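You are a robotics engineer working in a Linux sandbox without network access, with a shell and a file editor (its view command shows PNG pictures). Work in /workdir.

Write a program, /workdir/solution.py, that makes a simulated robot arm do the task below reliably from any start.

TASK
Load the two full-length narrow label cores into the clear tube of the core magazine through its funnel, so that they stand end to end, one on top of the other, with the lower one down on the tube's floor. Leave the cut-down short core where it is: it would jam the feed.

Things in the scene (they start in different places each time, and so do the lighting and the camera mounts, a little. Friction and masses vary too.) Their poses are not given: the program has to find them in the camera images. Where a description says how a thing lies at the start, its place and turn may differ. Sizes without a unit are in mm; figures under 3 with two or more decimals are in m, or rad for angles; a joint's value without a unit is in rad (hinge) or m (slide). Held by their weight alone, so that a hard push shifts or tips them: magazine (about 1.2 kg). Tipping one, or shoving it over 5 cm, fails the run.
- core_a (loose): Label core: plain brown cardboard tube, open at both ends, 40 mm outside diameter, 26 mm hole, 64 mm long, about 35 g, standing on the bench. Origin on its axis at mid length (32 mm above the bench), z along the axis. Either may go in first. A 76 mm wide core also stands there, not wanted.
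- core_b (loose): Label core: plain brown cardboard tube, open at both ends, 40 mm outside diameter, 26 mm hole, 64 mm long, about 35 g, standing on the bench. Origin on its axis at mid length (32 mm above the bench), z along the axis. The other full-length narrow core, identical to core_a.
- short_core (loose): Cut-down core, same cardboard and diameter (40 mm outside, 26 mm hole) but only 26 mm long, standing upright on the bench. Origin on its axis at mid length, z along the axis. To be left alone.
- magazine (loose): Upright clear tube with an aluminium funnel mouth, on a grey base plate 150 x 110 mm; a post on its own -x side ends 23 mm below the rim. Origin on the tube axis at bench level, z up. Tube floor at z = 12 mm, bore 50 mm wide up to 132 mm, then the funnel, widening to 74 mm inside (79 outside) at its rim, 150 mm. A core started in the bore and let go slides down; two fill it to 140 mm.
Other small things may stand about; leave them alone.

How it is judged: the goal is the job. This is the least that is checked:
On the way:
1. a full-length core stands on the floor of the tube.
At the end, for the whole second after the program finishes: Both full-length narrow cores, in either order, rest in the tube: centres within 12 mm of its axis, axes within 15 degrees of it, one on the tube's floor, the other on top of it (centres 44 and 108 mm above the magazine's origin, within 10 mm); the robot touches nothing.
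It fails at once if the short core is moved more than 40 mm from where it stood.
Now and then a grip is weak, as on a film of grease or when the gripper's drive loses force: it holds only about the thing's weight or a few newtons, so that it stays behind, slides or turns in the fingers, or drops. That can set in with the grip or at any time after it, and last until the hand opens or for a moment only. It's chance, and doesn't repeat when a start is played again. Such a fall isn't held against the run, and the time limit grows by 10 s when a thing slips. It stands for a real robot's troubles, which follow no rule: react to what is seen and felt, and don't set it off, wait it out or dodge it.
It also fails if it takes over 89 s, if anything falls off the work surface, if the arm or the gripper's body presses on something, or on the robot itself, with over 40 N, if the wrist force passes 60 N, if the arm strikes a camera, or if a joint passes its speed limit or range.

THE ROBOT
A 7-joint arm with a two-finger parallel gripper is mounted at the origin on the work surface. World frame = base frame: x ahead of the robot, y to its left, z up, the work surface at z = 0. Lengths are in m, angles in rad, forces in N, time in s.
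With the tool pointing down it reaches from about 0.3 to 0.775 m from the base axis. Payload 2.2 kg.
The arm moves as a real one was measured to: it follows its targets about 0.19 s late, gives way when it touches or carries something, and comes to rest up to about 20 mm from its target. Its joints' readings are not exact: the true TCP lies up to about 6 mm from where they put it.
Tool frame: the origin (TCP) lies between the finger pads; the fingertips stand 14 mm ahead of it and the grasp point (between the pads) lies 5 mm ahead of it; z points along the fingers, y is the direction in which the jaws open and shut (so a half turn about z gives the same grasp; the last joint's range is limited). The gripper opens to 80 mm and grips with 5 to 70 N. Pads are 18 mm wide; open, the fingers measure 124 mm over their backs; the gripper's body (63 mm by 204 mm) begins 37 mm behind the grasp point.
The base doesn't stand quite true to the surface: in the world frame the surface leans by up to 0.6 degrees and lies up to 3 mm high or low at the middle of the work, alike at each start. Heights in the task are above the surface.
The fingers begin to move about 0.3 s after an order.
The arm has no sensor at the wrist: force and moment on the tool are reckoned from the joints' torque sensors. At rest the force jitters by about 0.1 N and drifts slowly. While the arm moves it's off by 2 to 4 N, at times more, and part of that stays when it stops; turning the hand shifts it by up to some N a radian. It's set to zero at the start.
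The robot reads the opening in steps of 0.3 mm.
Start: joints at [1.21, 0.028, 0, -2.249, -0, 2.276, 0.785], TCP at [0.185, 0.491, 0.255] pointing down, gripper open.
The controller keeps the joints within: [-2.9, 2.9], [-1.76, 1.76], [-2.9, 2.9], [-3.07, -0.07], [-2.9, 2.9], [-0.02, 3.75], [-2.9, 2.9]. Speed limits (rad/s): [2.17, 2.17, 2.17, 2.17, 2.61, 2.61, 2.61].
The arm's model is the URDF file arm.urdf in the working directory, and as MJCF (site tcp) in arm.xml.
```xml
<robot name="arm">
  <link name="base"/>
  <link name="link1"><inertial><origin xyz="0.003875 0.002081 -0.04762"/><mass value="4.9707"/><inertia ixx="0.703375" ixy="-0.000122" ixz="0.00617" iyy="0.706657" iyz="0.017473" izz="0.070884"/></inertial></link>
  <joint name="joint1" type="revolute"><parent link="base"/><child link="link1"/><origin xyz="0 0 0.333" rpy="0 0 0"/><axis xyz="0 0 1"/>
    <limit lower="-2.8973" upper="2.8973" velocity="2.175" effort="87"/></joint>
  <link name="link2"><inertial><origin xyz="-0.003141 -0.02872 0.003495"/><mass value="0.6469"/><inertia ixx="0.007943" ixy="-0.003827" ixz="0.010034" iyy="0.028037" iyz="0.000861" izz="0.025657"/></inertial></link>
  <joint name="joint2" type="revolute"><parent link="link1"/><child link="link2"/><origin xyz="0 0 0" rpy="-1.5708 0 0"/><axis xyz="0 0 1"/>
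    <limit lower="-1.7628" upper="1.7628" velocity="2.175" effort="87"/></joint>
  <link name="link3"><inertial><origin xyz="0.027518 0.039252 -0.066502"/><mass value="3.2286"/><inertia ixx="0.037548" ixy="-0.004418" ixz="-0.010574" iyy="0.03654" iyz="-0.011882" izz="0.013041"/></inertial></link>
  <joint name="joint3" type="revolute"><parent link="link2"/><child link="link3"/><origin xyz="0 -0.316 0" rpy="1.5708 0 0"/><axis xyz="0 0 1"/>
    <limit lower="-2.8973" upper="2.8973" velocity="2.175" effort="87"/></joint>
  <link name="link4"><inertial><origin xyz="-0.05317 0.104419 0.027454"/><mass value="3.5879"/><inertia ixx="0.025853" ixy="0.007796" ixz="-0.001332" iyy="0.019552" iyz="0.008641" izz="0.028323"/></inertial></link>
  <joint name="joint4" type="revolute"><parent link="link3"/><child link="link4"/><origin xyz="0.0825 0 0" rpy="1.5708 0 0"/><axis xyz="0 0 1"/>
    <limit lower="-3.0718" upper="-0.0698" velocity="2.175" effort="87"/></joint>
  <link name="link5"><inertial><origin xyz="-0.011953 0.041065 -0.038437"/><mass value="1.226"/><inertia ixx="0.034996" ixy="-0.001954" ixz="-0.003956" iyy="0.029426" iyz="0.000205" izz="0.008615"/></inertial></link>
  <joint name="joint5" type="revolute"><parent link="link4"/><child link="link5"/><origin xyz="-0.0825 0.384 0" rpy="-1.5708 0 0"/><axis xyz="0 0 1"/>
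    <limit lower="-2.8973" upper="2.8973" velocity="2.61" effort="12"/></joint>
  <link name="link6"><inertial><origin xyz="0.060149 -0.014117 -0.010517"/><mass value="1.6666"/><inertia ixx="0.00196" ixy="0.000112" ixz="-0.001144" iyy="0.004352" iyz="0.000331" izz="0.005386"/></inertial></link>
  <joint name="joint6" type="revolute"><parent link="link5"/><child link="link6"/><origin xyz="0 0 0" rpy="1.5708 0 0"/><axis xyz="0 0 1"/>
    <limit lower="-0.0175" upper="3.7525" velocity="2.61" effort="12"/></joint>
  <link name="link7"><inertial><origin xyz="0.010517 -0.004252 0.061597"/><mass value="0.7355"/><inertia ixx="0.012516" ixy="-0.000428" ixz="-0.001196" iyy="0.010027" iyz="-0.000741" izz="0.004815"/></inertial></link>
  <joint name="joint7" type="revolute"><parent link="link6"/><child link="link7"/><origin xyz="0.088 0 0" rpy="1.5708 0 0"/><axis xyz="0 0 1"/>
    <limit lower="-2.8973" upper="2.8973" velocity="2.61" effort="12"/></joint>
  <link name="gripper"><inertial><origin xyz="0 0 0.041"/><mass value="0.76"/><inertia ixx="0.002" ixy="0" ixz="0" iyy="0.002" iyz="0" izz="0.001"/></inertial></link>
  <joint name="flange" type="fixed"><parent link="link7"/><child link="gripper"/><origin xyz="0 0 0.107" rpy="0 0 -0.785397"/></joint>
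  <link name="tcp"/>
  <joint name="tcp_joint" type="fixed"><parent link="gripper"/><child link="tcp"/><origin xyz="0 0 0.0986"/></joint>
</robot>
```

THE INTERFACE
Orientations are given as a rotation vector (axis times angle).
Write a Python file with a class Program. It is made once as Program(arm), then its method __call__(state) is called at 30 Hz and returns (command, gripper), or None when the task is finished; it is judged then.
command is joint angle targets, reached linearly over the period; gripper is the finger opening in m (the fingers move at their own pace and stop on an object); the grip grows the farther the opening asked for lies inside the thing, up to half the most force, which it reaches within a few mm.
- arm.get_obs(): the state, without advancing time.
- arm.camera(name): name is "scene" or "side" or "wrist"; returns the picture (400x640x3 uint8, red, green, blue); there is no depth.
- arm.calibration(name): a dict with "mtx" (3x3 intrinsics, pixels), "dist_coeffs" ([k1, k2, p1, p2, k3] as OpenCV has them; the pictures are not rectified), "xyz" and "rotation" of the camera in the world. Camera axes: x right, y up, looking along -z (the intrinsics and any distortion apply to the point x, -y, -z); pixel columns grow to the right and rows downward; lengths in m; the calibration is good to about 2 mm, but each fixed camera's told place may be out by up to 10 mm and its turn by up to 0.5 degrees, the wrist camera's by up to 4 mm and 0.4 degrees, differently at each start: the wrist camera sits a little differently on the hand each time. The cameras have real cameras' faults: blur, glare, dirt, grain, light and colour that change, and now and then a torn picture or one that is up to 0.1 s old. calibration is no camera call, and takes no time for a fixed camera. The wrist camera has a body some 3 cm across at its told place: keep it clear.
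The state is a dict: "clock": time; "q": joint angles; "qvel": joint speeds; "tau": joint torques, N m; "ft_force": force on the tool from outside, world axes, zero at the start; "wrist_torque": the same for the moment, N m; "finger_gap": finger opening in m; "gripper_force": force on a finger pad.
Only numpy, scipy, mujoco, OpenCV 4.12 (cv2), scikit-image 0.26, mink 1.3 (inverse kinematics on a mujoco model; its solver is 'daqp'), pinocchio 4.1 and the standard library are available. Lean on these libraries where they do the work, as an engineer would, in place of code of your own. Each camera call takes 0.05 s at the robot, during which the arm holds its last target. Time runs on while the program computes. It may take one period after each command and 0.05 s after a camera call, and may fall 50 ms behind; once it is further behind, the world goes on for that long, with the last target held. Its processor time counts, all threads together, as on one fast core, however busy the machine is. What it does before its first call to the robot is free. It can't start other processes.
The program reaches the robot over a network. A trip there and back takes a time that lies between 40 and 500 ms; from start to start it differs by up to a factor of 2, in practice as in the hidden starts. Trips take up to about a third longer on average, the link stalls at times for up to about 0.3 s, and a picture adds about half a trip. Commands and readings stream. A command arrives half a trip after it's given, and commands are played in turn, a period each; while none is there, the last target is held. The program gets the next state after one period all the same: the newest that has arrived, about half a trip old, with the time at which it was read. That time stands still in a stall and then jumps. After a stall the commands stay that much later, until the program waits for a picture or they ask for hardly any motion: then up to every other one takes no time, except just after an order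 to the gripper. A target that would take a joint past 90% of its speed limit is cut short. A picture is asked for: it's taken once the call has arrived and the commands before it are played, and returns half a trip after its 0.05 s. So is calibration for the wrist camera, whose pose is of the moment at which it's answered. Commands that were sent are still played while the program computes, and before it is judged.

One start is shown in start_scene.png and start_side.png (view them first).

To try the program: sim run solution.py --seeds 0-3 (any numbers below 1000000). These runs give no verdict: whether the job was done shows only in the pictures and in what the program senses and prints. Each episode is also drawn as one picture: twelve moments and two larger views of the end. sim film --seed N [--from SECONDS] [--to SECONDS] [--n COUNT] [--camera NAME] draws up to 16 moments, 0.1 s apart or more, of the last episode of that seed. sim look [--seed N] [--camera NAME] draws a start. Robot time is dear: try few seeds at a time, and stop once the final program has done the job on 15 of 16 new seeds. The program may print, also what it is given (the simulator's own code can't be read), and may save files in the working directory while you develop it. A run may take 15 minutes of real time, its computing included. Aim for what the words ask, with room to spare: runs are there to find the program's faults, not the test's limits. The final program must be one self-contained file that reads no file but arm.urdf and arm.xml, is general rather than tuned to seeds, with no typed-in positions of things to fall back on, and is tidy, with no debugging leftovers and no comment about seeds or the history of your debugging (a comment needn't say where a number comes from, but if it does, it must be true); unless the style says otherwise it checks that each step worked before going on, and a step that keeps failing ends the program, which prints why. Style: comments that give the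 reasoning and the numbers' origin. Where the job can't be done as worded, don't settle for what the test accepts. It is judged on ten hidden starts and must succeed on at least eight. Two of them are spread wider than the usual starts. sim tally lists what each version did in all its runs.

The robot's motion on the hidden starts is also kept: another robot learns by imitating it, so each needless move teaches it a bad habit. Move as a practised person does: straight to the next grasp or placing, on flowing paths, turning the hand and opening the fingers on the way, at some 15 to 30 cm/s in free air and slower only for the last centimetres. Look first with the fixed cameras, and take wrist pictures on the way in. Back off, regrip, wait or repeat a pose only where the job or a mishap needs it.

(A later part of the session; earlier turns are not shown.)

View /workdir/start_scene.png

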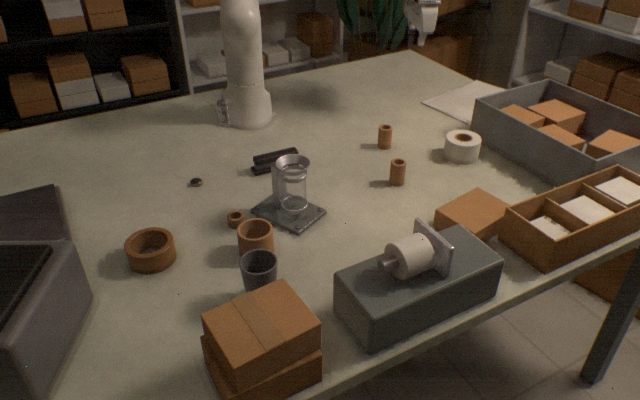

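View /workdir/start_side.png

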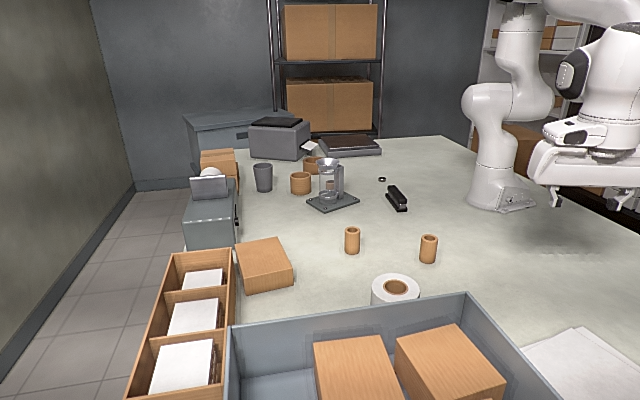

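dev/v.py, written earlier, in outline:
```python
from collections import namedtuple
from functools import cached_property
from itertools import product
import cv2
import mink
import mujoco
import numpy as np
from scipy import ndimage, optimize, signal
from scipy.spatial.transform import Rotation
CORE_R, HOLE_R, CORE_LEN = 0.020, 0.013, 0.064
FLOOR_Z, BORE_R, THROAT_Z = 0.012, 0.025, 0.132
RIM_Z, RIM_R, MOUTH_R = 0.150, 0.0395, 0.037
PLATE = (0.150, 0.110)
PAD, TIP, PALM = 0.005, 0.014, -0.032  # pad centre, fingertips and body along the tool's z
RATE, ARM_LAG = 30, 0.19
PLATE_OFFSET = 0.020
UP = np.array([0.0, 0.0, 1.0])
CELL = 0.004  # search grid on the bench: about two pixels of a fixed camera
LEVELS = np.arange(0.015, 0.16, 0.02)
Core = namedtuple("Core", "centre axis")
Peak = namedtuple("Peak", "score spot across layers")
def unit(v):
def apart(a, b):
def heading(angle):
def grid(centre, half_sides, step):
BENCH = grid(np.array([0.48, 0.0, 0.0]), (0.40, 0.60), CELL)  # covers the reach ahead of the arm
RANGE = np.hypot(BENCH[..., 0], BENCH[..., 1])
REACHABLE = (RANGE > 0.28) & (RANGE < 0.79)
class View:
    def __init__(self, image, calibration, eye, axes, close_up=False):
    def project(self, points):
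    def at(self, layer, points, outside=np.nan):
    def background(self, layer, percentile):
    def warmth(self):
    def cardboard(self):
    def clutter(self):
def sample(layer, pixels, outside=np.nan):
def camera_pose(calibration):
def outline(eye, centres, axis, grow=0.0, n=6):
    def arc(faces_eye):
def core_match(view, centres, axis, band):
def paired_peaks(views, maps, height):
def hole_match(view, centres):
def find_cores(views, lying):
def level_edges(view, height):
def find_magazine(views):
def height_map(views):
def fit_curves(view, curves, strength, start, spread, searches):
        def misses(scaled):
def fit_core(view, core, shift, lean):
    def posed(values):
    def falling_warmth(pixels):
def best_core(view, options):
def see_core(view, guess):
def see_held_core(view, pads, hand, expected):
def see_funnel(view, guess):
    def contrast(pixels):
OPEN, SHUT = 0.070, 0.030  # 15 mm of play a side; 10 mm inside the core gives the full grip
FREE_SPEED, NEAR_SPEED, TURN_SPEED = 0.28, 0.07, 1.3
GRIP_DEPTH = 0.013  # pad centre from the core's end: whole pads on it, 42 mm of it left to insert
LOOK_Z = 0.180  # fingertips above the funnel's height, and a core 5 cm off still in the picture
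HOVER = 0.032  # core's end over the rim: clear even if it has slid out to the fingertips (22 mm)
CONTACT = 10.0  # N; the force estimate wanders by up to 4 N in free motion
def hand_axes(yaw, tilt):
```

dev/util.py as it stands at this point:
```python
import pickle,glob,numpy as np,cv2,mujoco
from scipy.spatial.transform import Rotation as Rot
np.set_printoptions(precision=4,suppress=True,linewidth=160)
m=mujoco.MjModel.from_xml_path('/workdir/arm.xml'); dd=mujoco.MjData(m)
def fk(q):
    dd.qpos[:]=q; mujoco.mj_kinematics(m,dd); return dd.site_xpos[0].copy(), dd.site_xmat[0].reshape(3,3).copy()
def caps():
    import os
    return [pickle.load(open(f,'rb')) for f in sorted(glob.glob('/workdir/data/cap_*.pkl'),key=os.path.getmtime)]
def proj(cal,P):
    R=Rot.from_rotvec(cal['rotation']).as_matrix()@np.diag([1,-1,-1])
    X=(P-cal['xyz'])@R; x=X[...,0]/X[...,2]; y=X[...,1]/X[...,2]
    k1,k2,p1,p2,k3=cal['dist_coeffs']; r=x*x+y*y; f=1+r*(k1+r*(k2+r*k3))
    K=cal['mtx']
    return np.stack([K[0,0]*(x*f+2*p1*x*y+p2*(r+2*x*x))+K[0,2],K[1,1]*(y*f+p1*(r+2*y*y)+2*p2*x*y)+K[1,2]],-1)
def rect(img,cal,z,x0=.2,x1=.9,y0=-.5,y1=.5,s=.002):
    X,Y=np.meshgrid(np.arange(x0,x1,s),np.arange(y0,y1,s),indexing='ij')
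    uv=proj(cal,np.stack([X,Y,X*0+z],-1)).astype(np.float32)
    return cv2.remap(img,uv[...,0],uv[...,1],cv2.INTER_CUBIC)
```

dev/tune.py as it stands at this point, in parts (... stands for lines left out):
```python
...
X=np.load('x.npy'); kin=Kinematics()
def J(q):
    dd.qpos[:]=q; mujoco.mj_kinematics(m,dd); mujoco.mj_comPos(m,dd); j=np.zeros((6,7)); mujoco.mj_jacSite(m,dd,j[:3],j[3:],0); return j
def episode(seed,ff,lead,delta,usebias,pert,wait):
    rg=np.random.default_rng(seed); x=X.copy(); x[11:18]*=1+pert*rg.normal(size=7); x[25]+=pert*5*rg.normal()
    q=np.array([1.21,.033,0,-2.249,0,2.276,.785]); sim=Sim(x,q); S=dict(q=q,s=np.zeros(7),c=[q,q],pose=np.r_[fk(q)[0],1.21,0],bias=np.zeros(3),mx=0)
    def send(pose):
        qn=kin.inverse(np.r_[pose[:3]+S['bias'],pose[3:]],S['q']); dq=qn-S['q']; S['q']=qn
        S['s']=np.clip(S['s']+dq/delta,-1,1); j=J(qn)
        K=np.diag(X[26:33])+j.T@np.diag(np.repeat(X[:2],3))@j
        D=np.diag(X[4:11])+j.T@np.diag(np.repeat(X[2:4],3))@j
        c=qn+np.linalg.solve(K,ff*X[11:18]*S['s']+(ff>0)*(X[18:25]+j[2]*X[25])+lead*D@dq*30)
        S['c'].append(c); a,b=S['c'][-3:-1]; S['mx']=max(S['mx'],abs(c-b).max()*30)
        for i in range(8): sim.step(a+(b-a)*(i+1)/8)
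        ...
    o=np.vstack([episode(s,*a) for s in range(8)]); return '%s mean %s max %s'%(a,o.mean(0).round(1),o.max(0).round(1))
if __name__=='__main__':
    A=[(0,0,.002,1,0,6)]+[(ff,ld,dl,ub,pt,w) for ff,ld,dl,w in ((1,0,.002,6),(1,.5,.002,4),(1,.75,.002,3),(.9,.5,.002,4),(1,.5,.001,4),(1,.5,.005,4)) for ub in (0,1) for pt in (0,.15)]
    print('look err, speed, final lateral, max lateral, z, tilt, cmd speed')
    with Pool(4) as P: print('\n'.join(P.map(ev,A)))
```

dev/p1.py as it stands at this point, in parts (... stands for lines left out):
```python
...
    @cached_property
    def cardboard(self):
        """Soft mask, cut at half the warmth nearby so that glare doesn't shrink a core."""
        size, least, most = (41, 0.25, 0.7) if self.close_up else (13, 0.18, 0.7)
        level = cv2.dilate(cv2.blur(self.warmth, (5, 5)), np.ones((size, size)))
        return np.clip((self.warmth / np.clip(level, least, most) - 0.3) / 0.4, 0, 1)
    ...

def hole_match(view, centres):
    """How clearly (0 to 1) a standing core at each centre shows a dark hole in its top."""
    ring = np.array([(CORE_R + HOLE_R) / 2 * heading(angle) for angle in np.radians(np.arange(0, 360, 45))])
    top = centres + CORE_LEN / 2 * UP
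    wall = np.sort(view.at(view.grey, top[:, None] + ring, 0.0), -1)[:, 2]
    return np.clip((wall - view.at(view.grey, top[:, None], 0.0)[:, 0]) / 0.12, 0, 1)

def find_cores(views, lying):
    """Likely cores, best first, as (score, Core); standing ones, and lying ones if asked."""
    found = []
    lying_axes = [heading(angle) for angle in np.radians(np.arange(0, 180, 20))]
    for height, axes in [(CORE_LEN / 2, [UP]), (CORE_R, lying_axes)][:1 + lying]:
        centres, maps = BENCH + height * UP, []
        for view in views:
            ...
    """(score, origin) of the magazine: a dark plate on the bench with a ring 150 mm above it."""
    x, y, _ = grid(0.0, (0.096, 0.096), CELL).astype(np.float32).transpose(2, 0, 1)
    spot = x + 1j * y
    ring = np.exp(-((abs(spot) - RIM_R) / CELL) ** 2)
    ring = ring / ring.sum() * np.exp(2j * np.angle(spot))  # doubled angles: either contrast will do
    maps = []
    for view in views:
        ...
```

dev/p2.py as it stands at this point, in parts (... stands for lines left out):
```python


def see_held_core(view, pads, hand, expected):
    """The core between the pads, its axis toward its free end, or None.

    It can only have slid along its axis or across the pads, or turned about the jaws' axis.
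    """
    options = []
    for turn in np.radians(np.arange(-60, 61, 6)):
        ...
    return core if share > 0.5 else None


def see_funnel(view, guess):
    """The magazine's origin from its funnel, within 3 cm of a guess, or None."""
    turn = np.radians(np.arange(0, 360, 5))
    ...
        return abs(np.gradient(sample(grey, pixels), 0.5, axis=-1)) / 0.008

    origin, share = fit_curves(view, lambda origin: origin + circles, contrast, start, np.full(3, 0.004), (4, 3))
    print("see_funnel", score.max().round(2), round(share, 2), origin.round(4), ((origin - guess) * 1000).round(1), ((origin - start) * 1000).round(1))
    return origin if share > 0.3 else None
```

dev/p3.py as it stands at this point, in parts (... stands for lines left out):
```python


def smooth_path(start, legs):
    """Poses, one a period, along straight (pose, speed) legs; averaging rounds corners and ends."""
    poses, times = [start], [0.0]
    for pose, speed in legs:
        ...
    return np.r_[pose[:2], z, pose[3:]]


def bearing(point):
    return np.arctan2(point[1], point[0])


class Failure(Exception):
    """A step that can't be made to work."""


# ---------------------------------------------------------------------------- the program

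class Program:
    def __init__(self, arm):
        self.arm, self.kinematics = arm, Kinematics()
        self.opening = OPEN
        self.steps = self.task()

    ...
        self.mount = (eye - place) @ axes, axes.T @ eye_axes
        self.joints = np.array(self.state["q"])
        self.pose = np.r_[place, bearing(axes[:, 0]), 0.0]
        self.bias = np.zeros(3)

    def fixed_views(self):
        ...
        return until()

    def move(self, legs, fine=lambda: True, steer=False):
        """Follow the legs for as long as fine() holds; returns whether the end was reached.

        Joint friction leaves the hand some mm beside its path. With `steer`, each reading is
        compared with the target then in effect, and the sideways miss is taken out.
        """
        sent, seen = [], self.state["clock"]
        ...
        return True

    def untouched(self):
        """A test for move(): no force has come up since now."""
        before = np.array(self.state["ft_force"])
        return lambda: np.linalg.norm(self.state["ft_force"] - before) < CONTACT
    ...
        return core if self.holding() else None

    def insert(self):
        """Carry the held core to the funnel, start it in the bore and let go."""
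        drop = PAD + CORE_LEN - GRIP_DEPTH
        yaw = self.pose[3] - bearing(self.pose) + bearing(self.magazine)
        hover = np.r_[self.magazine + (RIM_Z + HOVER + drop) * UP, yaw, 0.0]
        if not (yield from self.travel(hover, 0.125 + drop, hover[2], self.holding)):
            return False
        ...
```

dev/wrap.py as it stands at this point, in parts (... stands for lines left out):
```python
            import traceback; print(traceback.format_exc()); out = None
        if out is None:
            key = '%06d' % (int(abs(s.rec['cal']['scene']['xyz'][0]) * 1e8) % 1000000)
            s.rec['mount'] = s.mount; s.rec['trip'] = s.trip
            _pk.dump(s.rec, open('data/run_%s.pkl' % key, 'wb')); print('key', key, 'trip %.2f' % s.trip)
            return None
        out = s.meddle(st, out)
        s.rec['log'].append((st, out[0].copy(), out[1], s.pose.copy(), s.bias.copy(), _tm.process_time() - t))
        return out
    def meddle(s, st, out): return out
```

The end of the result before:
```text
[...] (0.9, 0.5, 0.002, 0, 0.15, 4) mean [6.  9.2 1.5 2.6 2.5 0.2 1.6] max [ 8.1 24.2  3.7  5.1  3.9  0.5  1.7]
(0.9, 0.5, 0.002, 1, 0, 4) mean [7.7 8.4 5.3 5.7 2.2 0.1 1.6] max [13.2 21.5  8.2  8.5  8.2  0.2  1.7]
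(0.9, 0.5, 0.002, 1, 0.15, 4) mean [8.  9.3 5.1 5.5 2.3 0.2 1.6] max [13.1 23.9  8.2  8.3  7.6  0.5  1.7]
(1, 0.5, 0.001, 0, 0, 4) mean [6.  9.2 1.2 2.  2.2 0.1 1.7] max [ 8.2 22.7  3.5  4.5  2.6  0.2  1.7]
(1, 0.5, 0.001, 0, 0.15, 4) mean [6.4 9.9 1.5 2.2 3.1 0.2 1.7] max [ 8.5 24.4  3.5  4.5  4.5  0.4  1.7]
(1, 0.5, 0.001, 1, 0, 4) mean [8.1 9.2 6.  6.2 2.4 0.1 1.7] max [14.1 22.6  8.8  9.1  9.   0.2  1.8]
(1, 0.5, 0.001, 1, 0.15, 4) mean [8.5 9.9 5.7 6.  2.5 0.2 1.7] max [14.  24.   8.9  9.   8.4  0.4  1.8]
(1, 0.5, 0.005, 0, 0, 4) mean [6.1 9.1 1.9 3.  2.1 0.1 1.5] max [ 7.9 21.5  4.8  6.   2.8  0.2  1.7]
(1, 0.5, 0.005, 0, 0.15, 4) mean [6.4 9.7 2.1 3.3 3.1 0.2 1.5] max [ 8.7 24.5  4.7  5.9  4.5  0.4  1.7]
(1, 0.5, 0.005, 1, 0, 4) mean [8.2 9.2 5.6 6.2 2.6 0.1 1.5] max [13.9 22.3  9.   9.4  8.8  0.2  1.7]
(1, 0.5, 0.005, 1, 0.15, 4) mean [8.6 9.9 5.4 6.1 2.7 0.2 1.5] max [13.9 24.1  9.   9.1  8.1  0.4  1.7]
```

```bash
cd /workdir/dev; python - <<'E'
s=open('tune.py').read()
s=s.replace("ff,lead,delta,usebias,pert,wait):","ff,lead,delta,usebias,pert,wait,iner,leak,win):\n    import v; from scipy.signal import windows; v.signal=type('S',(),{'windows':type('W',(),{'hann':staticmethod(lambda n:windows.hann(win))})})")
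s=s.replace("S['s']=np.clip(S['s']+dq/delta,-1,1)","S['s']=np.clip(S['s']*leak+dq/delta,-1,1); acc=(dq-S.get('dq',0))*900; S['dq']=dq")
s=s.replace("        c=qn+","        mujoco.mj_forward(m,dd); Ma=np.zeros(7); mujoco.mj_mulM(m,dd,Ma,acc)\n        c=qn+").replace("lead*D@dq*30","lead*D@dq*30+iner*Ma")
a=s.index("    A=[");b=s.index("    print('look")
s=s[:a]+"    A=[(ff,ld,.001,0,pt,w,i,lk,win) for ff,ld,w,i,lk,win in ((.7,0,6,0,1,14),(.8,0,5,0,1,18),(.8,0,5,0,.8,18),(.9,0,5,0,.6,18),(.8,.4,3,0,.8,18),(.9,.4,3,0,.6,18),(.9,.5,3,.5,.8,18),(1,.5,3,.5,.8,18),(1,1,1,1,.8,18),(.9,.7,2,.7,.8,16)) for pt in (0,.15)]\n"+s[b:]
open('tune.py','w').write(s)
E
OMP_NUM_THREADS=1 python tune.py
```

```text
look err, speed, final lateral, max lateral, z, tilt, cmd speed
(0.7, 0, 0.001, 0, 0, 6, 0, 1, 14) mean [4.  8.1 1.7 3.  0.3 0.3 1.2] max [ 5.6 13.7  3.9  5.7  0.7  0.3  1.5]
(0.7, 0, 0.001, 0, 0.15, 6, 0, 1, 14) mean [4.3 8.9 2.  3.2 1.  0.4 1.2] max [ 6.  21.   3.5  5.1  2.2  0.6  1.5]
(0.8, 0, 0.001, 0, 0, 5, 0, 1, 18) mean [3.5 5.5 1.2 2.6 0.3 0.2 1.2] max [4.9 9.9 3.2 4.7 0.9 0.2 1.5]
(0.8, 0, 0.001, 0, 0.15, 5, 0, 1, 18) mean [3.9 6.3 1.4 2.8 1.2 0.3 1.2] max [ 5.5 16.5  2.7  4.6  2.6  0.5  1.5]
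(0.8, 0, 0.001, 0, 0, 5, 0, 0.8, 18) mean [3.7 1.7 2.  2.7 0.2 0.3 1.2] max [5.1 9.  3.6 4.8 0.7 0.3 1.5]
(0.8, 0, 0.001, 0, 0.15, 5, 0, 0.8, 18) mean [3.9 2.7 2.3 2.9 1.2 0.4 1.2] max [ 5.8 15.7  3.8  5.1  2.4  0.6  1.5]
(0.9, 0, 0.001, 0, 0, 5, 0, 0.6, 18) mean [3.6 2.7 2.1 2.5 0.4 0.2 1.3] max [ 5.  10.9  3.8  4.3  0.9  0.3  1.5]
(0.9, 0, 0.001, 0, 0.15, 5, 0, 0.6, 18) mean [3.8 3.3 2.4 2.7 1.3 0.3 1.3] max [ 5.7 14.7  3.9  4.5  2.6  0.5  1.5]
(0.8, 0.4, 0.001, 0, 0, 3, 0, 0.8, 18) mean [4.2 3.1 1.5 2.2 0.7 0.3 1.4] max [ 5.6 14.1  3.1  3.6  1.   0.3  1.6]
(0.8, 0.4, 0.001, 0, 0.15, 3, 0, 0.8, 18) mean [4.5 3.9 1.8 2.5 1.6 0.4 1.4] max [ 6.3 17.2  3.3  4.4  3.   0.6  1.6]
(0.9, 0.4, 0.001, 0, 0, 3, 0, 0.6, 18) mean [4.3 5.3 1.5 2.  1.1 0.2 1.5] max [ 6.  17.3  3.4  3.5  1.3  0.2  1.6]
(0.9, 0.4, 0.001, 0, 0.15, 3, 0, 0.6, 18) mean [4.6 5.4 1.8 2.3 2.1 0.3 1.5] max [ 6.2 20.3  3.4  4.2  3.4  0.5  1.6]
(0.9, 0.5, 0.001, 0, 0, 3, 0.5, 0.8, 18) mean [1.8 0.2 1.  1.4 0.1 0.1 2.3] max [2.7 1.8 2.6 2.8 0.2 0.1 2.3]
(0.9, 0.5, 0.001, 0, 0.15, 3, 0.5, 0.8, 18) mean [2.3 0.2 1.4 1.8 1.  0.2 2.3] max [4.  1.8 2.6 3.1 2.3 0.4 2.3]
(1, 0.5, 0.001, 0, 0, 3, 0.5, 0.8, 18) mean [1.8 0.1 0.7 1.1 0.6 0.1 2.5] max [2.8 1.2 2.3 2.6 0.7 0.1 2.5]
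(1, 0.5, 0.001, 0, 0.15, 3, 0.5, 0.8, 18) mean [2.5 0.1 1.2 1.5 1.5 0.2 2.5] max [3.7 1.2 2.2 2.9 2.9 0.4 2.5]
(1, 1, 0.001, 0, 0, 1, 1, 0.8, 18) mean [1.5 0.  0.4 0.6 0.4 0.  3.9] max [2.5 0.  1.7 1.8 0.5 0.  3.9]
(1, 1, 0.001, 0, 0.15, 1, 1, 0.8, 18) mean [2.5 0.  1.  1.3 1.4 0.1 3.9] max [3.7 0.  1.9 2.4 2.7 0.3 3.9]
(0.9, 0.7, 0.001, 0, 0, 2, 0.7, 0.8, 16) mean [1.2 0.2 0.8 1.1 0.2 0.1 2.8] max [1.9 1.6 2.2 2.4 0.3 0.1 2.8]
(0.9, 0.7, 0.001, 0, 0.15, 2, 0.7, 0.8, 16) mean [2.  0.2 1.3 1.5 0.9 0.2 2.8] max [4.2 1.6 2.5 2.8 2.1 0.4 2.8]
```

```bash
cd /workdir/dev; python - <<'E'
s=open('p1.py').read()
s=s.replace('(41, 0.25, 0.7) if self.close_up','(41, 0.25, 0.45) if self.close_up')
s=s.replace('''        size, least, most =''','''        # The wrist camera overexposes the lit side of a core to a pale yellow, hence its lower cap.
        size, least, most =''')
open('p1.py','w').write(s)
E
cat > p2.py <<'E'


# ---------------------------------------------------------------------------- wrist camera

def fit_curves(view, curves, strength, spread, searches):
    """Find the small parameters for which curves(parameters), [curve, point, xyz], lie on edges.

    Each round seeks, up to so many pixels across the curves, the peak of strength(pixels),
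    which is 1 for a barely visible edge. `spread` is each parameter's prior uncertainty.
    Returns the parameters and the share of the visible points that came to lie on an edge.
    """
    scaled = np.zeros(len(spread))
    for search in searches:
        pixels = view.project(curves(scaled * spread)).astype(float)
        normal = unit(np.gradient(pixels, axis=1))[..., ::-1] * [1, -1]
        normal *= np.sign(np.sum(normal * (pixels - pixels.mean((0, 1))), -1, keepdims=True))
        steps = np.arange(-search, search + 0.1, 0.5)
        profile = strength(pixels[:, :, None] + steps[:, None] * normal[:, :, None])
        seen = np.isfinite(profile[..., len(steps) // 2]).ravel()
        profile = np.nan_to_num(profile).reshape(len(seen), -1) * (1 - 0.5 * (steps / search) ** 2)
        shift, weight = steps[profile.argmax(1)], np.clip(profile.max(1) - 1, 0, 1) * seen
        slopes = np.transpose([np.sum((view.project(curves((scaled + nudge) * spread)) - pixels) * normal, -1).ravel()
                               for nudge in 0.1 * np.eye(len(spread))]) / 0.1
        # Neighbouring points err together, so the prior is weighted as four pixels a spread.
        system = np.vstack([weight[:, None] * slopes, 4 * np.eye(len(spread))])
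        target = np.r_[weight * shift, -4 * scaled]
        step = optimize.least_squares(lambda x: system @ x - target, 0 * scaled, lambda x: system.copy(),
                                      loss="soft_l1", f_scale=1.5, ftol=1e-3).x
        scaled = scaled + step
    on_edge = (abs(slopes @ step - shift) < 3) & (weight > 0.3)
    return scaled * spread, on_edge.sum() / max(seen.sum(), len(seen) / 3)


def fit_core(view, core, lean):
    """(share of outline found, Core) refined on the silhouette; the axis may be `lean` rad off."""
    tips = np.linalg.svd(core.axis[None])[2][1:]  # the two directions in which the axis can lean
    brown = np.tanh(view.warmth / 0.35)  # saturated, so that shading inside the core is no edge

    def posed(values):
        return Core(core.centre + values[:3], unit(core.axis + values[3:] @ tips))

    values, share = fit_curves(view, lambda values: outline(view.eye, *posed(values), n=16).reshape(4, -1, 3),
                               lambda pixels: -np.gradient(sample(brown, pixels), 0.5, axis=-1) / 0.02,
                               np.array([0.005, 0.005, 0.005, lean, lean]), (16, 8, 5))
    return share, posed(values)


def best_core(view, centres, axes):
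    """(score, Core) of the best match; centres(axis) gives the places to try for each axis."""
    best = 0.0, None
    for axis in axes:
        places = centres(axis).reshape(1, -1, 3)
        places = places[view.at(view.cardboard, places, 1.0 if len(axes) == 1 else 0.6) > 0.5]
        if len(places):
            scores = core_match(view, places, axis, 0.003)
            if scores.max() > best[0]:
                best = scores.max(), Core(places[scores.argmax()], axis)
    return best


def see_core(view, place, reach, lying):
    """The full-length core, standing or else lying, within `reach` of a place on the bench, or None."""
    height, axes, lean = (CORE_R, level_axes(15), 0.1) if lying else (CORE_LEN / 2, [UP], 0.005)
    # A lying core may have come to rest on the magazine's plate.
    centres = np.array([grid(np.r_[place[:2], height + lift], (reach, reach), 0.003)
                        for lift in (0, FLOOR_Z)[:1 + lying]])
    centres = centres[view.at(view.cardboard, centres, 0.0) > 0.5]
    score, core = best_core(view, lambda axis: centres, axes)
    if score < 0.3:
        print("see_core none", lying, score)
        return None
    share, core = fit_core(view, core, lean)
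    print("see_core", lying, round(score, 2), round(share, 2), core.centre.round(4), core.axis.round(2), ((core.centre - place) * 1000).round(1))
    return core if share > 0.55 and abs(core.centre[2] - height) < 0.02 else None


def see_held_core(view, pads, jaws, expected):
    """The core between the pads, its axis toward its free end, or None.

    It can only have slid along its axis or across the pads, or turned about the jaws' axis.
    """
    def centres(axis):
        slides = grid(np.array([0.025, 0, 0]), (0.021, 0.009), 0.003)
        slides = np.array([slides + aside * UP for aside in (-0.003, 0, 0.003)])
        return pads + slides @ np.array([axis, np.cross(jaws, axis), jaws])

    score, core = best_core(view, centres, [expected])
    share, core = fit_core(view, core, 0.01) if core else (0.0, None)
    print("see_held", round(score, 2), round(share, 2), core and ((core.centre - pads) * 1000).round(1), core and (core.axis - expected).round(3))
    if share < 0.75:  # the silhouette tells the lean only to some degrees: trust the grasp unless it fails
        axes = [Rotation.from_rotvec(turn * jaws).apply(expected) for turn in np.radians(np.arange(-64, 65, 8))]
        _, turned = best_core(view, centres, axes)
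        other, turned = fit_core(view, turned, 0.06) if turned else (0.0, None)
        print("   turned", round(other, 2), turned and ((turned.centre - pads) * 1000).round(1), turned and (turned.axis - expected).round(3))
        if other > share + 0.05:
            share, core = other, turned
    return core if share > 0.5 else None


def see_funnel(view, guess):
    """The magazine's origin from the three circles of its funnel, within 3 cm of a guess, or None."""
    circles = np.array([ring(radius, 72) + z * UP for radius, z in
                        ((RIM_R, RIM_Z), (MOUTH_R, RIM_Z), (BORE_R, THROAT_Z))])
    hidden = cv2.dilate(view.cardboard, np.ones((9, 9))) > 0.5
    grey = np.where(hidden, np.nan, view.grey)
    dy, dx = np.gradient(cv2.GaussianBlur(view.grey, (0, 0), 1.5))
    gain = ~hidden / (np.hypot(dx, dy) + 0.01)
    origins = np.array([grid(guess + dz * UP, (0.03, 0.03), 0.0015) for dz in (-0.007, 0, 0.007)]).reshape(-1, 3)
    pixels = view.project(origins[:, None, None] + circles[:, ::2])
    tangent = unit(np.gradient(view.project(guess + circles[:, ::2]), axis=1))
    across = sample(dx * gain, pixels, 0.0) * tangent[..., 1] - sample(dy * gain, pixels, 0.0) * tangent[..., 0]
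    score = (across ** 2).mean((1, 2))
    start = origins[score.argmax()]
    shift, share = fit_curves(view, lambda shift: start + shift + circles,
                              lambda pixels: abs(np.gradient(sample(grey, pixels), 0.5, axis=-1)) / 0.008,
                              np.full(3, 0.005), (4, 3))
    print("see_funnel", score.max().round(2), round(share, 2), (start + shift).round(4), ((start + shift - guess) * 1000).round(1))
    return start + shift if score.max() > 0.1 and share > 0.5 else None


def see_stack(view, magazine):
    """How many cores (1 or 2) stand in the tube, by the height of the top one's end; else 0.

    That end is a brown ring around a darker hole. The camera looks in at a slant, so the two
    heights lie far apart in the picture.
    """
    scores = []
    for count in (1, 2):
        tops = np.array([grid(magazine + (FLOOR_Z + count * CORE_LEN + dz) * UP, (0.008, 0.008), 0.001)
                         for dz in (-0.005, 0, 0.005)]).reshape(-1, 1, 3)
        wall, hole = tops + ring(HOLE_R + 0.002, 24), tops + ring(HOLE_R - 0.002, 24)
        darker = np.clip((view.at(view.grey, wall, 0.0) - view.at(view.grey, hole, 9.0)) / 0.15, 0, 1)
        scores.append((darker * view.at(view.cardboard, wall, 0.0)).mean(-1).max())
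    print("see_stack", np.round(scores, 2))
    return int(np.argmax(scores)) + 1 if max(scores) > 0.45 else 0


def see_perched_core(view, magazine):
    """A core that lies or leans in the funnel instead of standing in the bore, or None."""
    axes = [np.cos(slope) * side + np.sin(slope) * UP for slope in np.radians([0, 20, 40, 60]) for side in ring(1.0, 18)]
    centres = np.array([grid(magazine + z * UP, (0.016, 0.016), 0.004) for z in (0.155, 0.165)])
    score, core = best_core(view, lambda axis: centres, axes)
    share, core = fit_core(view, core, 0.15) if score > 0.25 else (0.0, None)
    print("see_perched", round(score, 2), round(share, 2), core)
    return core if share > 0.55 else None
E
cat > p3.py <<'E'


# ---------------------------------------------------------------------------- hand and arm

# A hand pose is [x, y, z, yaw, tilt]. The jaws' axis is always level; yaw is the heading of the
# camera's side, and a positive tilt swings the fingers toward that side.
OPEN, SHUT = 0.070, 0.030  # 15 mm of play a side; 10 mm inside the core gives the full grip
FREE_SPEED, NEAR_SPEED, TURN_SPEED = 0.28, 0.08, 1.3
JOINT_SPEED = 1.6  # rad/s, three quarters of the lowest limit
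TURNS = (-1.8, 3.3)  # yaw from the arm's plane that keeps joint 7 some 0.3 rad inside its range
GRIP_DEPTH = 0.013  # pad centre from the core's end: whole pads on it, 42 mm left to insert
LOOK_Z = 0.180  # fingertips above the funnel's height, and a core 5 cm off still in the picture
CROSS_Z = 0.205  # the empty hand passes the funnel with 4 cm to spare for rounded corners
HOVER = 0.032  # held core's end over the rim: clear even if it slides out all 22 mm
CONTACT = 10.0  # N; the force estimate wanders by some 4 N in free motion
FIRM = 12.0  # N on a pad; a sound grip reads 35 N, a failing drive a few

# The arm acts as a spring at each joint plus one at the tool, held back by dry friction and a
# slight sag. These figures were fitted to recordings of its targets and joint readings.
JOINT_SPRING = np.array([53.0, 31.0, 80.0, 19.0, 35.0, 32.0, 10.0])  # N m/rad
TOOL_SPRING = np.repeat([322.0, 13.4], 3)  # N/m, N m/rad
FRICTION = np.array([0.79, 1.18, 0.81, 0.81, 0.56, 1.00, 0.42])  # N m
TORQUE_BIAS = np.array([0.12, -0.86, 0.12, 0.0, 0.0, -0.10, 0.08])  # N m
SAG = 1.6  # N, downward at the tool


def hand_axes(yaw, tilt):
    return Rotation.from_euler("ZXY", [yaw, np.pi, tilt]).as_matrix()


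def hand_points():
    """Points on the fingers, the body, the wrist and the camera, in the tool frame."""
    fingers = [(x, side * (OPEN / 2 + y), z) for x in (-0.009, 0.009) for side in (-1, 1)
               for y, z in ((0, TIP), (0.010, TIP), (0.016, 0), (0.022, -0.015))]
    body = [(x, y, z) for x in (-0.032, 0, 0.032) for y in np.linspace(-0.102, 0.102, 13)
            for z in (PALM, PALM - 0.03, PALM - 0.06)]
    wrist = [point - back * UP for point in ring(0.055, 8) for back in (0.13, 0.17, 0.21, 0.25)]
    camera = [(0.077 + x, y, -0.079 + z) for x, y, z in product((-0.015, 0.015), repeat=3)]  # as calibrated
    return np.array(fingers + body + wrist + camera)


HAND = hand_points()


class Kinematics:
    def __init__(self):
        model = mujoco.MjModel.from_xml_path("arm.xml")
        self.model = mink.Configuration(model)
        self.reach = mink.FrameTask("tcp", "site", 1.0, 0.5, lm_damping=1e-2)
        # The spare freedom goes to keeping the elbow up (joint 3 at zero).
        self.elbow = mink.PostureTask(model, [0, 0, 0.02, 0, 0, 0, 0])
        self.elbow.set_target(np.zeros(7))
        self.limits = [mink.ConfigurationLimit(model, min_distance_from_limits=0.12)]

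    def forward(self, joints):
        self.model.update(joints)
        frame = self.model.get_transform_frame_to_world("tcp", "site")
        return frame.translation(), frame.rotation().as_matrix()

    def inverse(self, pose, joints):
        """Joints for a pose that is near the one which `joints` gives."""
        turn = mink.SO3.from_matrix(hand_axes(*pose[3:]))
        self.reach.set_target(mink.SE3.from_rotation_and_translation(turn, pose[:3]))
        self.model.update(joints)
        for _ in range(2):
            step = mink.solve_ik(self.model, [self.reach, self.elbow], 1.0, "daqp", 1e-4, limits=self.limits)
            self.model.integrate_inplace(step, 1.0)
        return self.model.q.copy()

    def can_follow(self, poses, joints):
        """Whether the arm gets through these poses, starting at the first, without a flip."""
        for start, end in zip(poses, poses[1:]):
            for pose in np.linspace(start, end, 16)[1:]:
                before, joints = joints, self.inverse(pose, joints)
                if abs(joints - before).max() > 0.5:
                    return False
            place, axes = self.forward(joints)
            if np.linalg.norm(place - end[:3]) > 0.002 or abs(axes - hand_axes(*end[3:])).max() > 0.02:
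                return False
        return True

    def command(self, joints, sliding):
        """The target that brings the arm to `joints`, given which way (-1 to 1) each is sliding.

        Without it friction leaves the hand up to 1 cm off, twice the core's play in the bore.
        Only 85% of the friction is made up for, since the arm's momentum does the rest.
        """
        axes = self.forward(joints)[1]
        jacobian = np.kron(np.eye(2), axes) @ self.model.get_frame_jacobian("tcp", "site")
        spring = np.diag(JOINT_SPRING) + jacobian.T * TOOL_SPRING @ jacobian
        return joints + np.linalg.solve(spring, 0.85 * FRICTION * sliding + TORQUE_BIAS + SAG * jacobian[2])


def smooth_path(start, legs):
    """Poses, one a period, along straight (pose, speed) legs; averaging rounds corners and ends."""
    poses, times = [start], [0.0]
    for pose, speed in legs:
        change = pose - poses[-1]
        turn = np.linalg.norm(change[3:])
        times.append(times[-1] + max(np.linalg.norm(change[:3]) / speed, turn / TURN_SPEED, 1e-3))
        poses.append(pose)
    window = signal.windows.hann(18)[1:-1]
    clock = np.arange(2 - len(window), times[-1] * RATE + len(window)) / RATE
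    return np.stack([np.convolve(np.interp(clock, times, values), window / window.sum(), "valid")
                     for values in np.transpose(poses)], -1)


def at_height(pose, z):
    return np.r_[pose[:2], z, pose[3:]]


def wrist_turn(pose):
    return pose[3] - bearing(pose)


def grasps(core, turn):
    """Hand poses that grip a core near one end; those on a standing core include this wrist turn."""
    if core.axis[2] > 0.95:
        pads = core.centre + (CORE_LEN / 2 - GRIP_DEPTH) * core.axis
        turns = turn + np.arange(-60, 61) * 0.1
        poses = [np.r_[pads + PAD * UP, bearing(pads) + other, 0.0] for other in turns]
    else:
        # A fallen core has to be turned up on end. Tilting the hand by 30 to 45 degrees here and
        # by the rest at the funnel keeps its body off the bench and off the rim.
        poses = []
        for free in (core.axis, -core.axis):
            slope = np.arcsin(-free[2])
            pads = core.centre - (CORE_LEN / 2 - GRIP_DEPTH) * free + 0.002 * UP
            for tilt, lap in product(np.radians([30, 45]) - slope, (-2 * np.pi, 0, 2 * np.pi)):
                if slope > -0.2:
                    angles = bearing(free) + lap, max(tilt, 0.0)
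                    poses.append(np.r_[pads - PAD * hand_axes(*angles)[:, 2], angles])
    return [pose for pose in poses if TURNS[0] <= wrist_turn(pose) <= TURNS[1]]


def release_pose(held, magazine, yaw):
    """The hand pose that has the held core (in the tool frame) upright and deepest in the bore.

    Returned with the height of the core's lower end above the TCP, which is negative.
    """
    tilt = -np.arctan2(held.axis[0], held.axis[2])
    axes = hand_axes(yaw, tilt)
    end, points = axes @ (held.centre + CORE_LEN / 2 * held.axis), HAND @ axes.T
    lowest = points[apart(points, end) < RIM_R + 0.015, 2].min()
    # The fingers must be able to open: 6 mm over the rim covers the wrist camera's mounting error.
    return np.r_[(magazine - end)[:2], magazine[2] + RIM_Z + 0.006 - lowest, yaw, tilt], end[2]


# ---------------------------------------------------------------------------- the program

class Failure(Exception):
    """A step that can't be made to work."""


class Program:
    """Its steps are generators that yield once a period, having set the joints and the opening."""

    def __init__(self, arm):
        self.arm, self.kinematics = arm, Kinematics()
        self.opening, self.sliding = OPEN, np.zeros(7)
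        self.loaded = 0
        self.empty = []  # places where the wrist camera found no core
        self.blocked = []  # grasp poses on the way to which the hand met something
        self.steps = self.task()

    def __call__(self, state):
        self.state = state
        try:
            next(self.steps)
        except StopIteration:
            return None
        except Failure as reason:
            print(f"Stopped with {self.loaded} of 2 cores loaded: {reason}")
            return None
        return self.kinematics.command(self.joints, self.sliding), self.opening

    # ---- sensing

    def hand(self):
        return self.kinematics.forward(self.state["q"])

    def holding(self):
        """The fingers are stopped by a core; the pads press up to 2 mm into it."""
        return abs(self.state["finger_gap"] - 2 * CORE_R) < 0.005

    def untouched(self):
        """A test for move(): no force has come up since now."""
        before = np.array(self.state["ft_force"])
        return lambda: np.linalg.norm(self.state["ft_force"] - before) < CONTACT

    def fixed_views(self):
        calibrations = {name: self.arm.calibration(name) for name in ("scene", "side")}
        return [View(self.arm.camera(name), lens, *camera_pose(lens)) for name, lens in calibrations.items()]

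    def wrist_view(self):
        image = self.arm.camera("wrist")
        self.state = self.arm.get_obs()  # as old as the picture: both have come half a trip
        place, axes = self.hand()
        return View(image, self.lens, place + axes @ self.mount[0], axes @ self.mount[1], close_up=True)

    def look(self):
        """A wrist picture, once the lagging arm has arrived."""
        yield from self.wait(ARM_LAG)
        return self.wrist_view()

    # ---- motion

    def send(self, joints):
        # A joint counts as sliding after 1 mrad, and as at rest some 0.3 s after it stops.
        self.sliding = np.clip(0.9 * self.sliding + (joints - self.joints) / 0.001, -1, 1)
        self.joints = joints
        yield

    def wait(self, seconds, until=lambda: False):
        """Hold still; returns whether until() came true in time."""
        for _ in range(round(seconds * RATE)):
            if until():
                return True
            yield from self.send(self.joints)
        return until()

    def move(self, legs, fine=lambda: True, shut=False):
        """Follow the legs for as long as fine() holds; returns whether the end was reached.

        With `shut` the fingers get their order 0.2 s early: they need 0.6 s to reach the core.
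        """
        path = smooth_path(self.pose, legs)
        for index, pose in enumerate(path):
            if not fine():
                return False
            if shut and len(path) - index <= 0.2 * RATE:
                self.opening = SHUT
            self.pose, joints = pose, self.kinematics.inverse(pose, self.joints)
            periods = int(abs(joints - self.joints).max() * RATE / JOINT_SPEED) + 1
            for step in np.linspace(self.joints, joints, periods + 1)[1:]:
                yield from self.send(step)
        return True

    def travel(self, goal, rise_to, cross_at, fine=lambda: True):
        """Straight up to `rise_to`, then to `goal`, no lower than `cross_at` near the magazine."""
        start = at_height(self.pose, max(self.pose[2], rise_to))
        line = np.linspace(start, goal, 31)
        close = line[apart(line[:, :3], self.magazine) < 0.11]
        over = [at_height(pose, max(pose[2], cross_at)) for pose in (*close[:1], *close[-1:])]
        return (yield from self.move([(pose, FREE_SPEED) for pose in (start, *over, goal)], fine))

    def let_go(self):
        self.opening = OPEN
        if not (yield from self.wait(3.0, lambda: self.state["finger_gap"] > 0.05)):
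            raise Failure("the fingers don't open")

    # ---- planning

    def crowding(self, poses, spared):
        """For each hand pose, how deep it gets among things other than the one at `spared`; 0 is clear."""
        points = np.array([pose[:3] + HAND @ hand_axes(*pose[3:]).T for pose in poses])
        others = ndimage.gaussian_filter(self.occupied * (apart(BENCH, spared) > 0.045), (0, 2, 2))
        level = (points[..., 2] - 0.008 - LEVELS[0]) / (LEVELS[1] - LEVELS[0])  # 8 mm of headroom
        cell = np.moveaxis((points - BENCH[0, 0])[..., :2] / CELL, -1, 0)
        touch = ndimage.map_coordinates(others, [level, *cell], order=1, mode="nearest") * (level < len(LEVELS))
        # The clear magazine hardly shows in that map; its post reaches some 6 cm from the axis.
        magazine = np.clip((0.09 - apart(points, self.magazine)) / 0.03, 0, None) * (points[..., 2] < RIM_Z + 0.005)
        return touch.max(1) + 2 * touch.mean(1) + 2 * magazine.max(1)

    def choose(self, poses, cost, via_z):
        """The cheapest pose that the arm can come down to from `via_z`; turning the wrist costs too."""
        turn = np.array([abs(wrist_turn(pose) - wrist_turn(self.pose)) for pose in poses])
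        cost = cost + 0.2 * turn + 0.15 * (turn > 0.05)
        for index in np.argsort(cost):
            way = [self.pose, at_height(poses[index], via_z), poses[index]]
            if self.kinematics.can_follow(way, self.joints):
                print("choose turn %.1f tilt %.1f cost %.2f of %.2f" % (wrist_turn(poses[index]), poses[index][4], cost[index], cost.min()))
                return poses[index]
        return None

    def choose_grasp(self, core, via_z):
        poses = grasps(core, wrist_turn(self.pose))
        tried = [sum(apart(pose[:3], other[:3]) < 0.03 and abs(np.sin(pose[3] - other[3])) < 0.5
                     for other in self.blocked) for pose in poses]
        return self.choose(poses, self.crowding(poses, core.centre) + tried, via_z)

    def choose_yaw(self, held):
        """The yaw at the funnel. Only a tilted hand has reason to change its wrist turn."""
        turns = wrist_turn(self.pose) + np.arange(-30, 31) * 0.2
        poses = [release_pose(held, self.magazine, bearing(self.magazine) + turn)[0]
                 for turn in turns if TURNS[0] - 0.1 <= turn <= TURNS[1] + 0.1]
        pose = self.choose(poses, self.crowding(poses, self.magazine), RIM_Z + HOVER + CORE_LEN)
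        if pose is None:
            raise Failure("the funnel is out of reach")
        return pose[3]

    # ---- steps

    def survey(self):
        """Take in the scene before the first move; returns the cores in the order to fetch them."""
        self.first_views = self.fixed_views()
        self.lens = self.arm.calibration("wrist")
        (place, axes), (eye, eye_axes) = self.hand(), camera_pose(self.lens)
        self.mount = (eye - place) @ axes, axes.T @ eye_axes
        self.joints = np.array(self.state["q"])
        self.pose = np.r_[place, bearing(axes[:, 0]), 0.0]
        self.magazines = [place * [1, 1, 0] for score, place, _ in find_magazine(self.first_views) if score > 0.7]
        if not self.magazines:
            raise Failure("the magazine is nowhere to be seen")
        self.magazine = self.magazines.pop(0)
        self.occupied = height_map(self.first_views)
        found = [(score, core) for score, core in find_cores(self.first_views, lying=False)
                 if apart(core.centre, self.magazine) > 0.06][:2]
        print("survey", self.magazine.round(3), [(round(s, 2), c.centre[:2].round(3)) for s, c in found])
        # Shortest route first, but a doubtful core last. A real one scores 0.5 or more as a rule.
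        found.sort(key=lambda item: (item[0] < 0.45, apart(item[1].centre, place) - apart(item[1].centre, self.magazine)))
        return [core for _, core in found]

    def find_stray(self, known):
        """Look with the fixed cameras for a core other than the known ones, or return None."""
        views = self.fixed_views()
        options = []
        for score, core in find_cores(views, lying=True):
            # Cardboard where there was none at the start is what marks a fallen core.
            new = max(np.mean(np.clip(view.at(view.cardboard - first.cardboard,
                                              outline(view.eye, *core, grow=-0.008), 0.0), 0, 1))
                      for view, first in zip(views, self.first_views))
            ruled_out = [other.centre for other in known] + [self.magazine] + (self.empty if new < 0.3 else [])
            if all(apart(core.centre, place) > 0.04 for place in ruled_out):
                options.append((score * (0.5 + 2 * new), core))
        print("strays", [(round(s, 2), c.centre.round(3), c.axis.round(1)) for s, c in sorted(options, key=lambda o: -o[0])[:3]])
        score, core = max(options, key=lambda option: option[0], default=(0.0, None))
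        return core if score > 0.25 else None

    def sweep(self):
        """Search the bench from above for a core that neither fixed camera sees."""
        for angle in sorted(np.radians([-40, -13, 13, 40]), reverse=bearing(self.pose) > 0):
            place = 0.55 * heading(angle)
            yield from self.travel(np.r_[place + 0.42 * UP, angle, 0.0], CROSS_Z, CROSS_Z)
            view = yield from self.look()
            for lying in (False, True):
                core = see_core(view, place, 0.25, lying)
                if core and apart(core.centre, self.magazine) > 0.04:
                    return core
        raise Failure("no other full-length core is to be seen")

    def find_core(self, guess):
        """Bring the hand over a guessed core; returns the core as the wrist camera sees it, or None."""
        grasp = self.choose_grasp(guess, LOOK_Z)
        if grasp is None:
            return None
        yield from self.travel(np.r_[guess.centre[:2], LOOK_Z, grasp[3], 0.0], LOOK_Z, CROSS_Z)
        fallen = guess.axis[2] < 0.95
        for _ in range(2):  # a picture may be torn
            view = yield from self.look()
            for lying, reach in ((fallen, 0.05), (not fallen, 0.05), (fallen, 0.12), (not fallen, 0.12)):
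                core = see_core(view, guess.centre, reach, lying)
                if core and apart(core.centre, self.magazine) > 0.04:
                    return core
        return None

    def grip(self, core):
        """Go down on a core that the wrist camera has seen. Returns it in the tool frame, or None."""
        grasp = self.choose_grasp(core, self.pose[2])
        if grasp is None:
            raise Failure("a core is out of reach")
        legs = [(at_height(grasp, grasp[2] + 0.06), 0.22), (at_height(grasp, grasp[2] + 0.012), 0.18), (grasp, NEAR_SPEED)]
        if np.linalg.norm((grasp - self.pose)[3:]) > 0.3 or apart(grasp[:3], self.pose[:3]) > 0.05:
            legs.insert(0, (at_height(grasp, self.pose[2]), FREE_SPEED))  # a wide swing is made up high
        if (yield from self.move(legs, self.untouched(), shut=True)):
            yield from self.wait(2.5, lambda: self.state["finger_gap"] < 2 * CORE_R + 0.002)
            firm = yield from self.wait(0.3, lambda: self.state["gripper_force"] > FIRM)
            print("gripped", self.state["clock"], self.state["finger_gap"], self.state["gripper_force"], ((self.hand()[0] - grasp[:3]) * 1000).round(1))
            if firm and self.holding():
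                place, axes = self.hand()
                axis = core.axis @ axes
                return Core((core.centre - place) @ axes, axis * np.sign(axis[0] + axis[2]))
        else:
            print("blocked", self.state["clock"], self.state["ft_force"])
            self.blocked.append(grasp)
        yield from self.let_go()
        return None

    def insert(self, held):
        """Carry the held core to the funnel, start it in the bore and let go.

        Returns False if it left the fingers on the way.
        """
        yaw = self.choose_yaw(held)
        for attempt in range(5):
            release, end = release_pose(held, self.magazine, yaw)
            hover = at_height(release, self.magazine[2] + RIM_Z + HOVER - end)
            # Rising until its end is 12 cm up takes the core over the cup and the other cores.
            if not (yield from self.travel(hover, 0.12 - end, hover[2], self.holding)):
                return False
            view = yield from self.look()
            if not self.holding():
                return False
            place, axes = self.hand()
            core = see_held_core(view, place + PAD * axes[:, 2], axes[:, 1], axes @ held.axis)
            funnel = see_funnel(view, self.magazine)
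            if funnel is None and attempt % 2 and self.magazines:
                self.magazine = self.magazines.pop(0)  # twice unseen: this wasn't the magazine
            if core is None or funnel is None:
                continue
            self.magazine, self.magazines = funnel, []
            held = Core((core.centre - place) @ axes, core.axis @ axes)
            print("held", (held.centre * 1000).round(1), held.axis.round(3))
            release, end = release_pose(held, funnel, yaw)
            if abs(release[4] - self.pose[4]) > 0.2:  # it has turned in the fingers: right it up here
                yaw = self.choose_yaw(held)
                continue
            untouched = self.untouched()
            legs = [(at_height(release, funnel[2] + RIM_Z + 0.008 - end), 0.12), (release, NEAR_SPEED)]
            if (yield from self.move(legs, lambda: untouched() and self.holding())):
                # Once its end is a few mm below the funnel's throat, it can only be in the bore.
                if (yield from self.wait(1.2, lambda: self.hand()[0][2] + end < funnel[2] + THROAT_Z - 0.004)):
                    yield from self.let_go()
                    print("released", self.state["clock"], ((self.hand()[0] - release[:3]) * 1000).round(1))
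                    return True
            if not self.holding():
                return False
        raise Failure("the core can't be started in the bore")

    def inspect(self):
        """Rise over the funnel and count the cores in the tube; returns one perched on top, or None."""
        pose = np.r_[self.magazine + 0.25 * UP, wrist_turn(self.pose) + bearing(self.magazine), 0.0]
        yield from self.travel(pose, CROSS_Z, CROSS_Z)
        for _ in range(2):
            view = yield from self.look()
            funnel = see_funnel(view, self.magazine)
            self.magazine = self.magazine if funnel is None else funnel
            count = see_stack(view, self.magazine)
            if count > self.loaded:
                self.loaded = count
                return None
            perched = see_perched_core(view, self.magazine)
            if perched:
                return perched
        return None

    def task(self):
        queue, perched = self.survey(), None
        for _ in range(9):  # two loads and seven mishaps; more wouldn't fit in the time
            if not perched and not queue:
                queue.append(self.find_stray([]) or (yield from self.sweep()))
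            guess = perched or queue.pop(0)
            core = perched or (yield from self.find_core(guess))
            if core is None:
                self.empty.append(guess.centre)
                continue
            queue = [other for other in queue if apart(other.centre, core.centre) > 0.035]
            held, before = (yield from self.grip(core)), self.loaded
            if held is None:
                if perched:
                    perched = yield from self.inspect()
                else:
                    queue.insert(0, core)
                continue
            self.occupied *= apart(BENCH, core.centre) > 0.045
            perched = None
            if (yield from self.insert(held)):
                # The first core shows from where it was let go; the second only from higher up.
                if self.loaded == 0 and see_stack(self.wrist_view(), self.magazine) == 1:
                    self.loaded = 1
                else:
                    perched = yield from self.inspect()
            else:
                print("The core slipped from the fingers.", self.state["clock"], self.hand()[0].round(3))
                lost_at = self.hand()[0]
                yield from self.let_go()
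                if apart(lost_at, self.magazine) < 0.06 + FREE_SPEED * 0.2:  # it flies on as it falls
                    perched = yield from self.inspect()
                elif np.linalg.norm(lost_at - core.centre) < 0.1 and apart(lost_at, core.centre) < 0.03:
                    queue.insert(0, core)  # it stayed behind
                    continue
            if self.loaded == 2:
                return
            if self.loaded == before and not perched:
                stray = self.find_stray(queue)
                if stray:
                    queue.insert(0, stray)
                else:
                    perched = yield from self.inspect()
                    if self.loaded == 2:
                        return
        raise Failure("too many attempts failed")
E
python - <<'E'
s=open('p1.py').read()
s=s.replace('''def grid(''','''def bearing(point):
    return np.arctan2(point[1], point[0])


def ring(radius, count):
    return radius * np.array([heading(angle) for angle in np.arange(count) * 2 * np.pi / count])


def level_axes(degrees):
    """The ways a core can lie, so many degrees apart."""
    return [heading(angle) for angle in np.radians(np.arange(0, 180, degrees))]


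def grid(''',1)
s=s.replace('''    ring = np.array([(CORE_R + HOLE_R) / 2 * heading(angle) for angle in np.radians(np.arange(0, 360, 45))])
''','').replace("top[:, None] + ring, 0.0","top[:, None] + ring((CORE_R + HOLE_R) / 2, 8), 0.0")
s=s.replace('''    lying_axes = [heading(angle) for angle in np.radians(np.arange(0, 180, 20))]
''','').replace("(CORE_R, lying_axes)","(CORE_R, level_axes(20))")
s=s.replace("ring = np.exp(-((abs","circle = np.exp(-((abs").replace("ring = ring / ring.sum()","circle = circle / circle.sum()").replace("ring.real","circle.real").replace("ring.imag","circle.imag")
open('p1.py','w').write(s)
w=open('wrap.py').read().replace("s.rec['trip'] = s.trip","pass").replace(", 'trip %.2f' % s.trip","").replace("s.bias.copy()","np.zeros(3)")
open('wrap.py','w').write(w)
E
cat > mk.sh <<'E'
cd /workdir/dev; cat p1.py p2.py p3.py > v.py; cat v.py wrap.py > trial.py
E
sh mk.sh; OMP_NUM_THREADS=1 python - <<'E'
from util import *
from v import *
import time
r=pickle.load(open('../data/run_104340.pkl','rb')); ims=[]
M=np.array([.6235,.0755,-.002])
for k in range(2,9):
    n,im,st,i=r['pics'][k]; p,R=fk(st['q']); v=View(im,r['cal']['wrist'],p+R@r['mount'][0],R@r['mount'][1],True); t=time.time(); print(k)
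    if k in (2,5): see_core(v,p,.05,False);see_core(v,p,.05,True); see_funnel(v,p*[1,1,0]); see_stack(v,p*[1,1,0])
    if k in (3,6):
        c=see_held_core(v,p+PAD*R[:,2],R[:,1],R[:,2]); print((c.centre-p)@R); c=fit_core(v,c,.08);print(c[0],(c[1].centre-p)@R,c[1].axis@R); see_funnel(v,M); see_funnel(v,M+[.05,0,0]);see_funnel(v,M+[0,-.045,0])
    if k in (3,4,6,7,8): see_stack(v,M); see_perched_core(v,M)
    if k==8: see_funnel(v,M)
    print('t',time.time()-t)
E
```

```text
2
see_core False 0.7 0.98 [0.5766 0.4278 0.0279] [-0.  0.  1.] [  12.7   -9.4 -144.1]
see_core none True 0.22392933
see_funnel 0.08 0.29 [0.5776 0.4475 0.0072] [13.7 10.3  7.2]
see_stack [0.4 0. ]
t 0.2140974998474121
3
see_held 0.34 0.97 [ -6.2  -2.6 -19.4] [-0. -0.  0.]
[-0.0061  0.0016  0.0245]
0.9714285714285714 [-0.0058  0.0015  0.0242] [-0.0071  0.0012  1.    ]
see_funnel 0.26 0.94 [0.6248 0.0766 0.0027] [1.3 1.1 4.7]
see_funnel 0.23 0.66 [ 0.6597  0.0844 -0.0102] [-13.8   8.9  -8.2]
see_funnel 0.14 0.47 [ 0.6505  0.0592 -0.0085] [27.  28.7 -6.5]
see_stack [0.  0.4]
see_perched 0.95 0.87 Core(centre=array([0.6184, 0.0869, 0.1639]), axis=array([ 0.4957, -0.0232,  0.8682]))
t 0.4097585678100586
4
see_stack [1.   0.26]
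see_perched 0.23 0.0 None
t 0.1019136905670166
5
see_core False 1.0 1.0 [ 0.4311 -0.116   0.0314] [0. 0. 1.] [   2.     1.9 -149.8]
see_core none True 0.23113948
see_funnel 0.05 0.09 [ 0.4411 -0.1478 -0.0064] [ 12.  -30.   -6.4]
see_stack [1.   0.02]
t 0.16730690002441406
6
see_held 0.48 0.88 [ -0.   -1.  -22.9] [-0.002 -0.004 -0.   ]
[-0.0001  0.001   0.0278]
0.9047619047619048 [0.0002 0.0009 0.0285] [-0.0241  0.012   0.9996]
see_funnel 0.2 0.88 [ 0.6248  0.0753 -0.001 ] [ 1.3 -0.2  1. ]
see_funnel 0.18 0.66 [ 0.6526  0.0693 -0.0094] [-20.9  -6.2  -7.4]
see_funnel 0.17 0.53 [ 0.6492  0.0559 -0.0084] [25.7 25.4 -6.4]
see_stack [0.79 0.49]
see_perched 0.93 0.86 Core(centre=array([0.6186, 0.0785, 0.1656]), axis=array([0.4976, 0.0602, 0.8653]))
t 0.3936886787414551
7
see_stack [0.39 0.75]
see_perched 0.7 0.86 Core(centre=array([0.6313, 0.078 , 0.1462]), axis=array([0.4866, 0.0501, 0.8722]))
t 0.1374204158782959
8
see_stack [0.49 1.  ]
see_perched 0.93 0.7 Core(centre=array([0.632 , 0.08  , 0.1622]), axis=array([ 0.5004, -0.1026,  0.8597]))
see_funnel 0.28 0.87 [ 0.6209  0.0749 -0.0073] [-2.6 -0.6 -5.3]
t 0.20369601249694824
```

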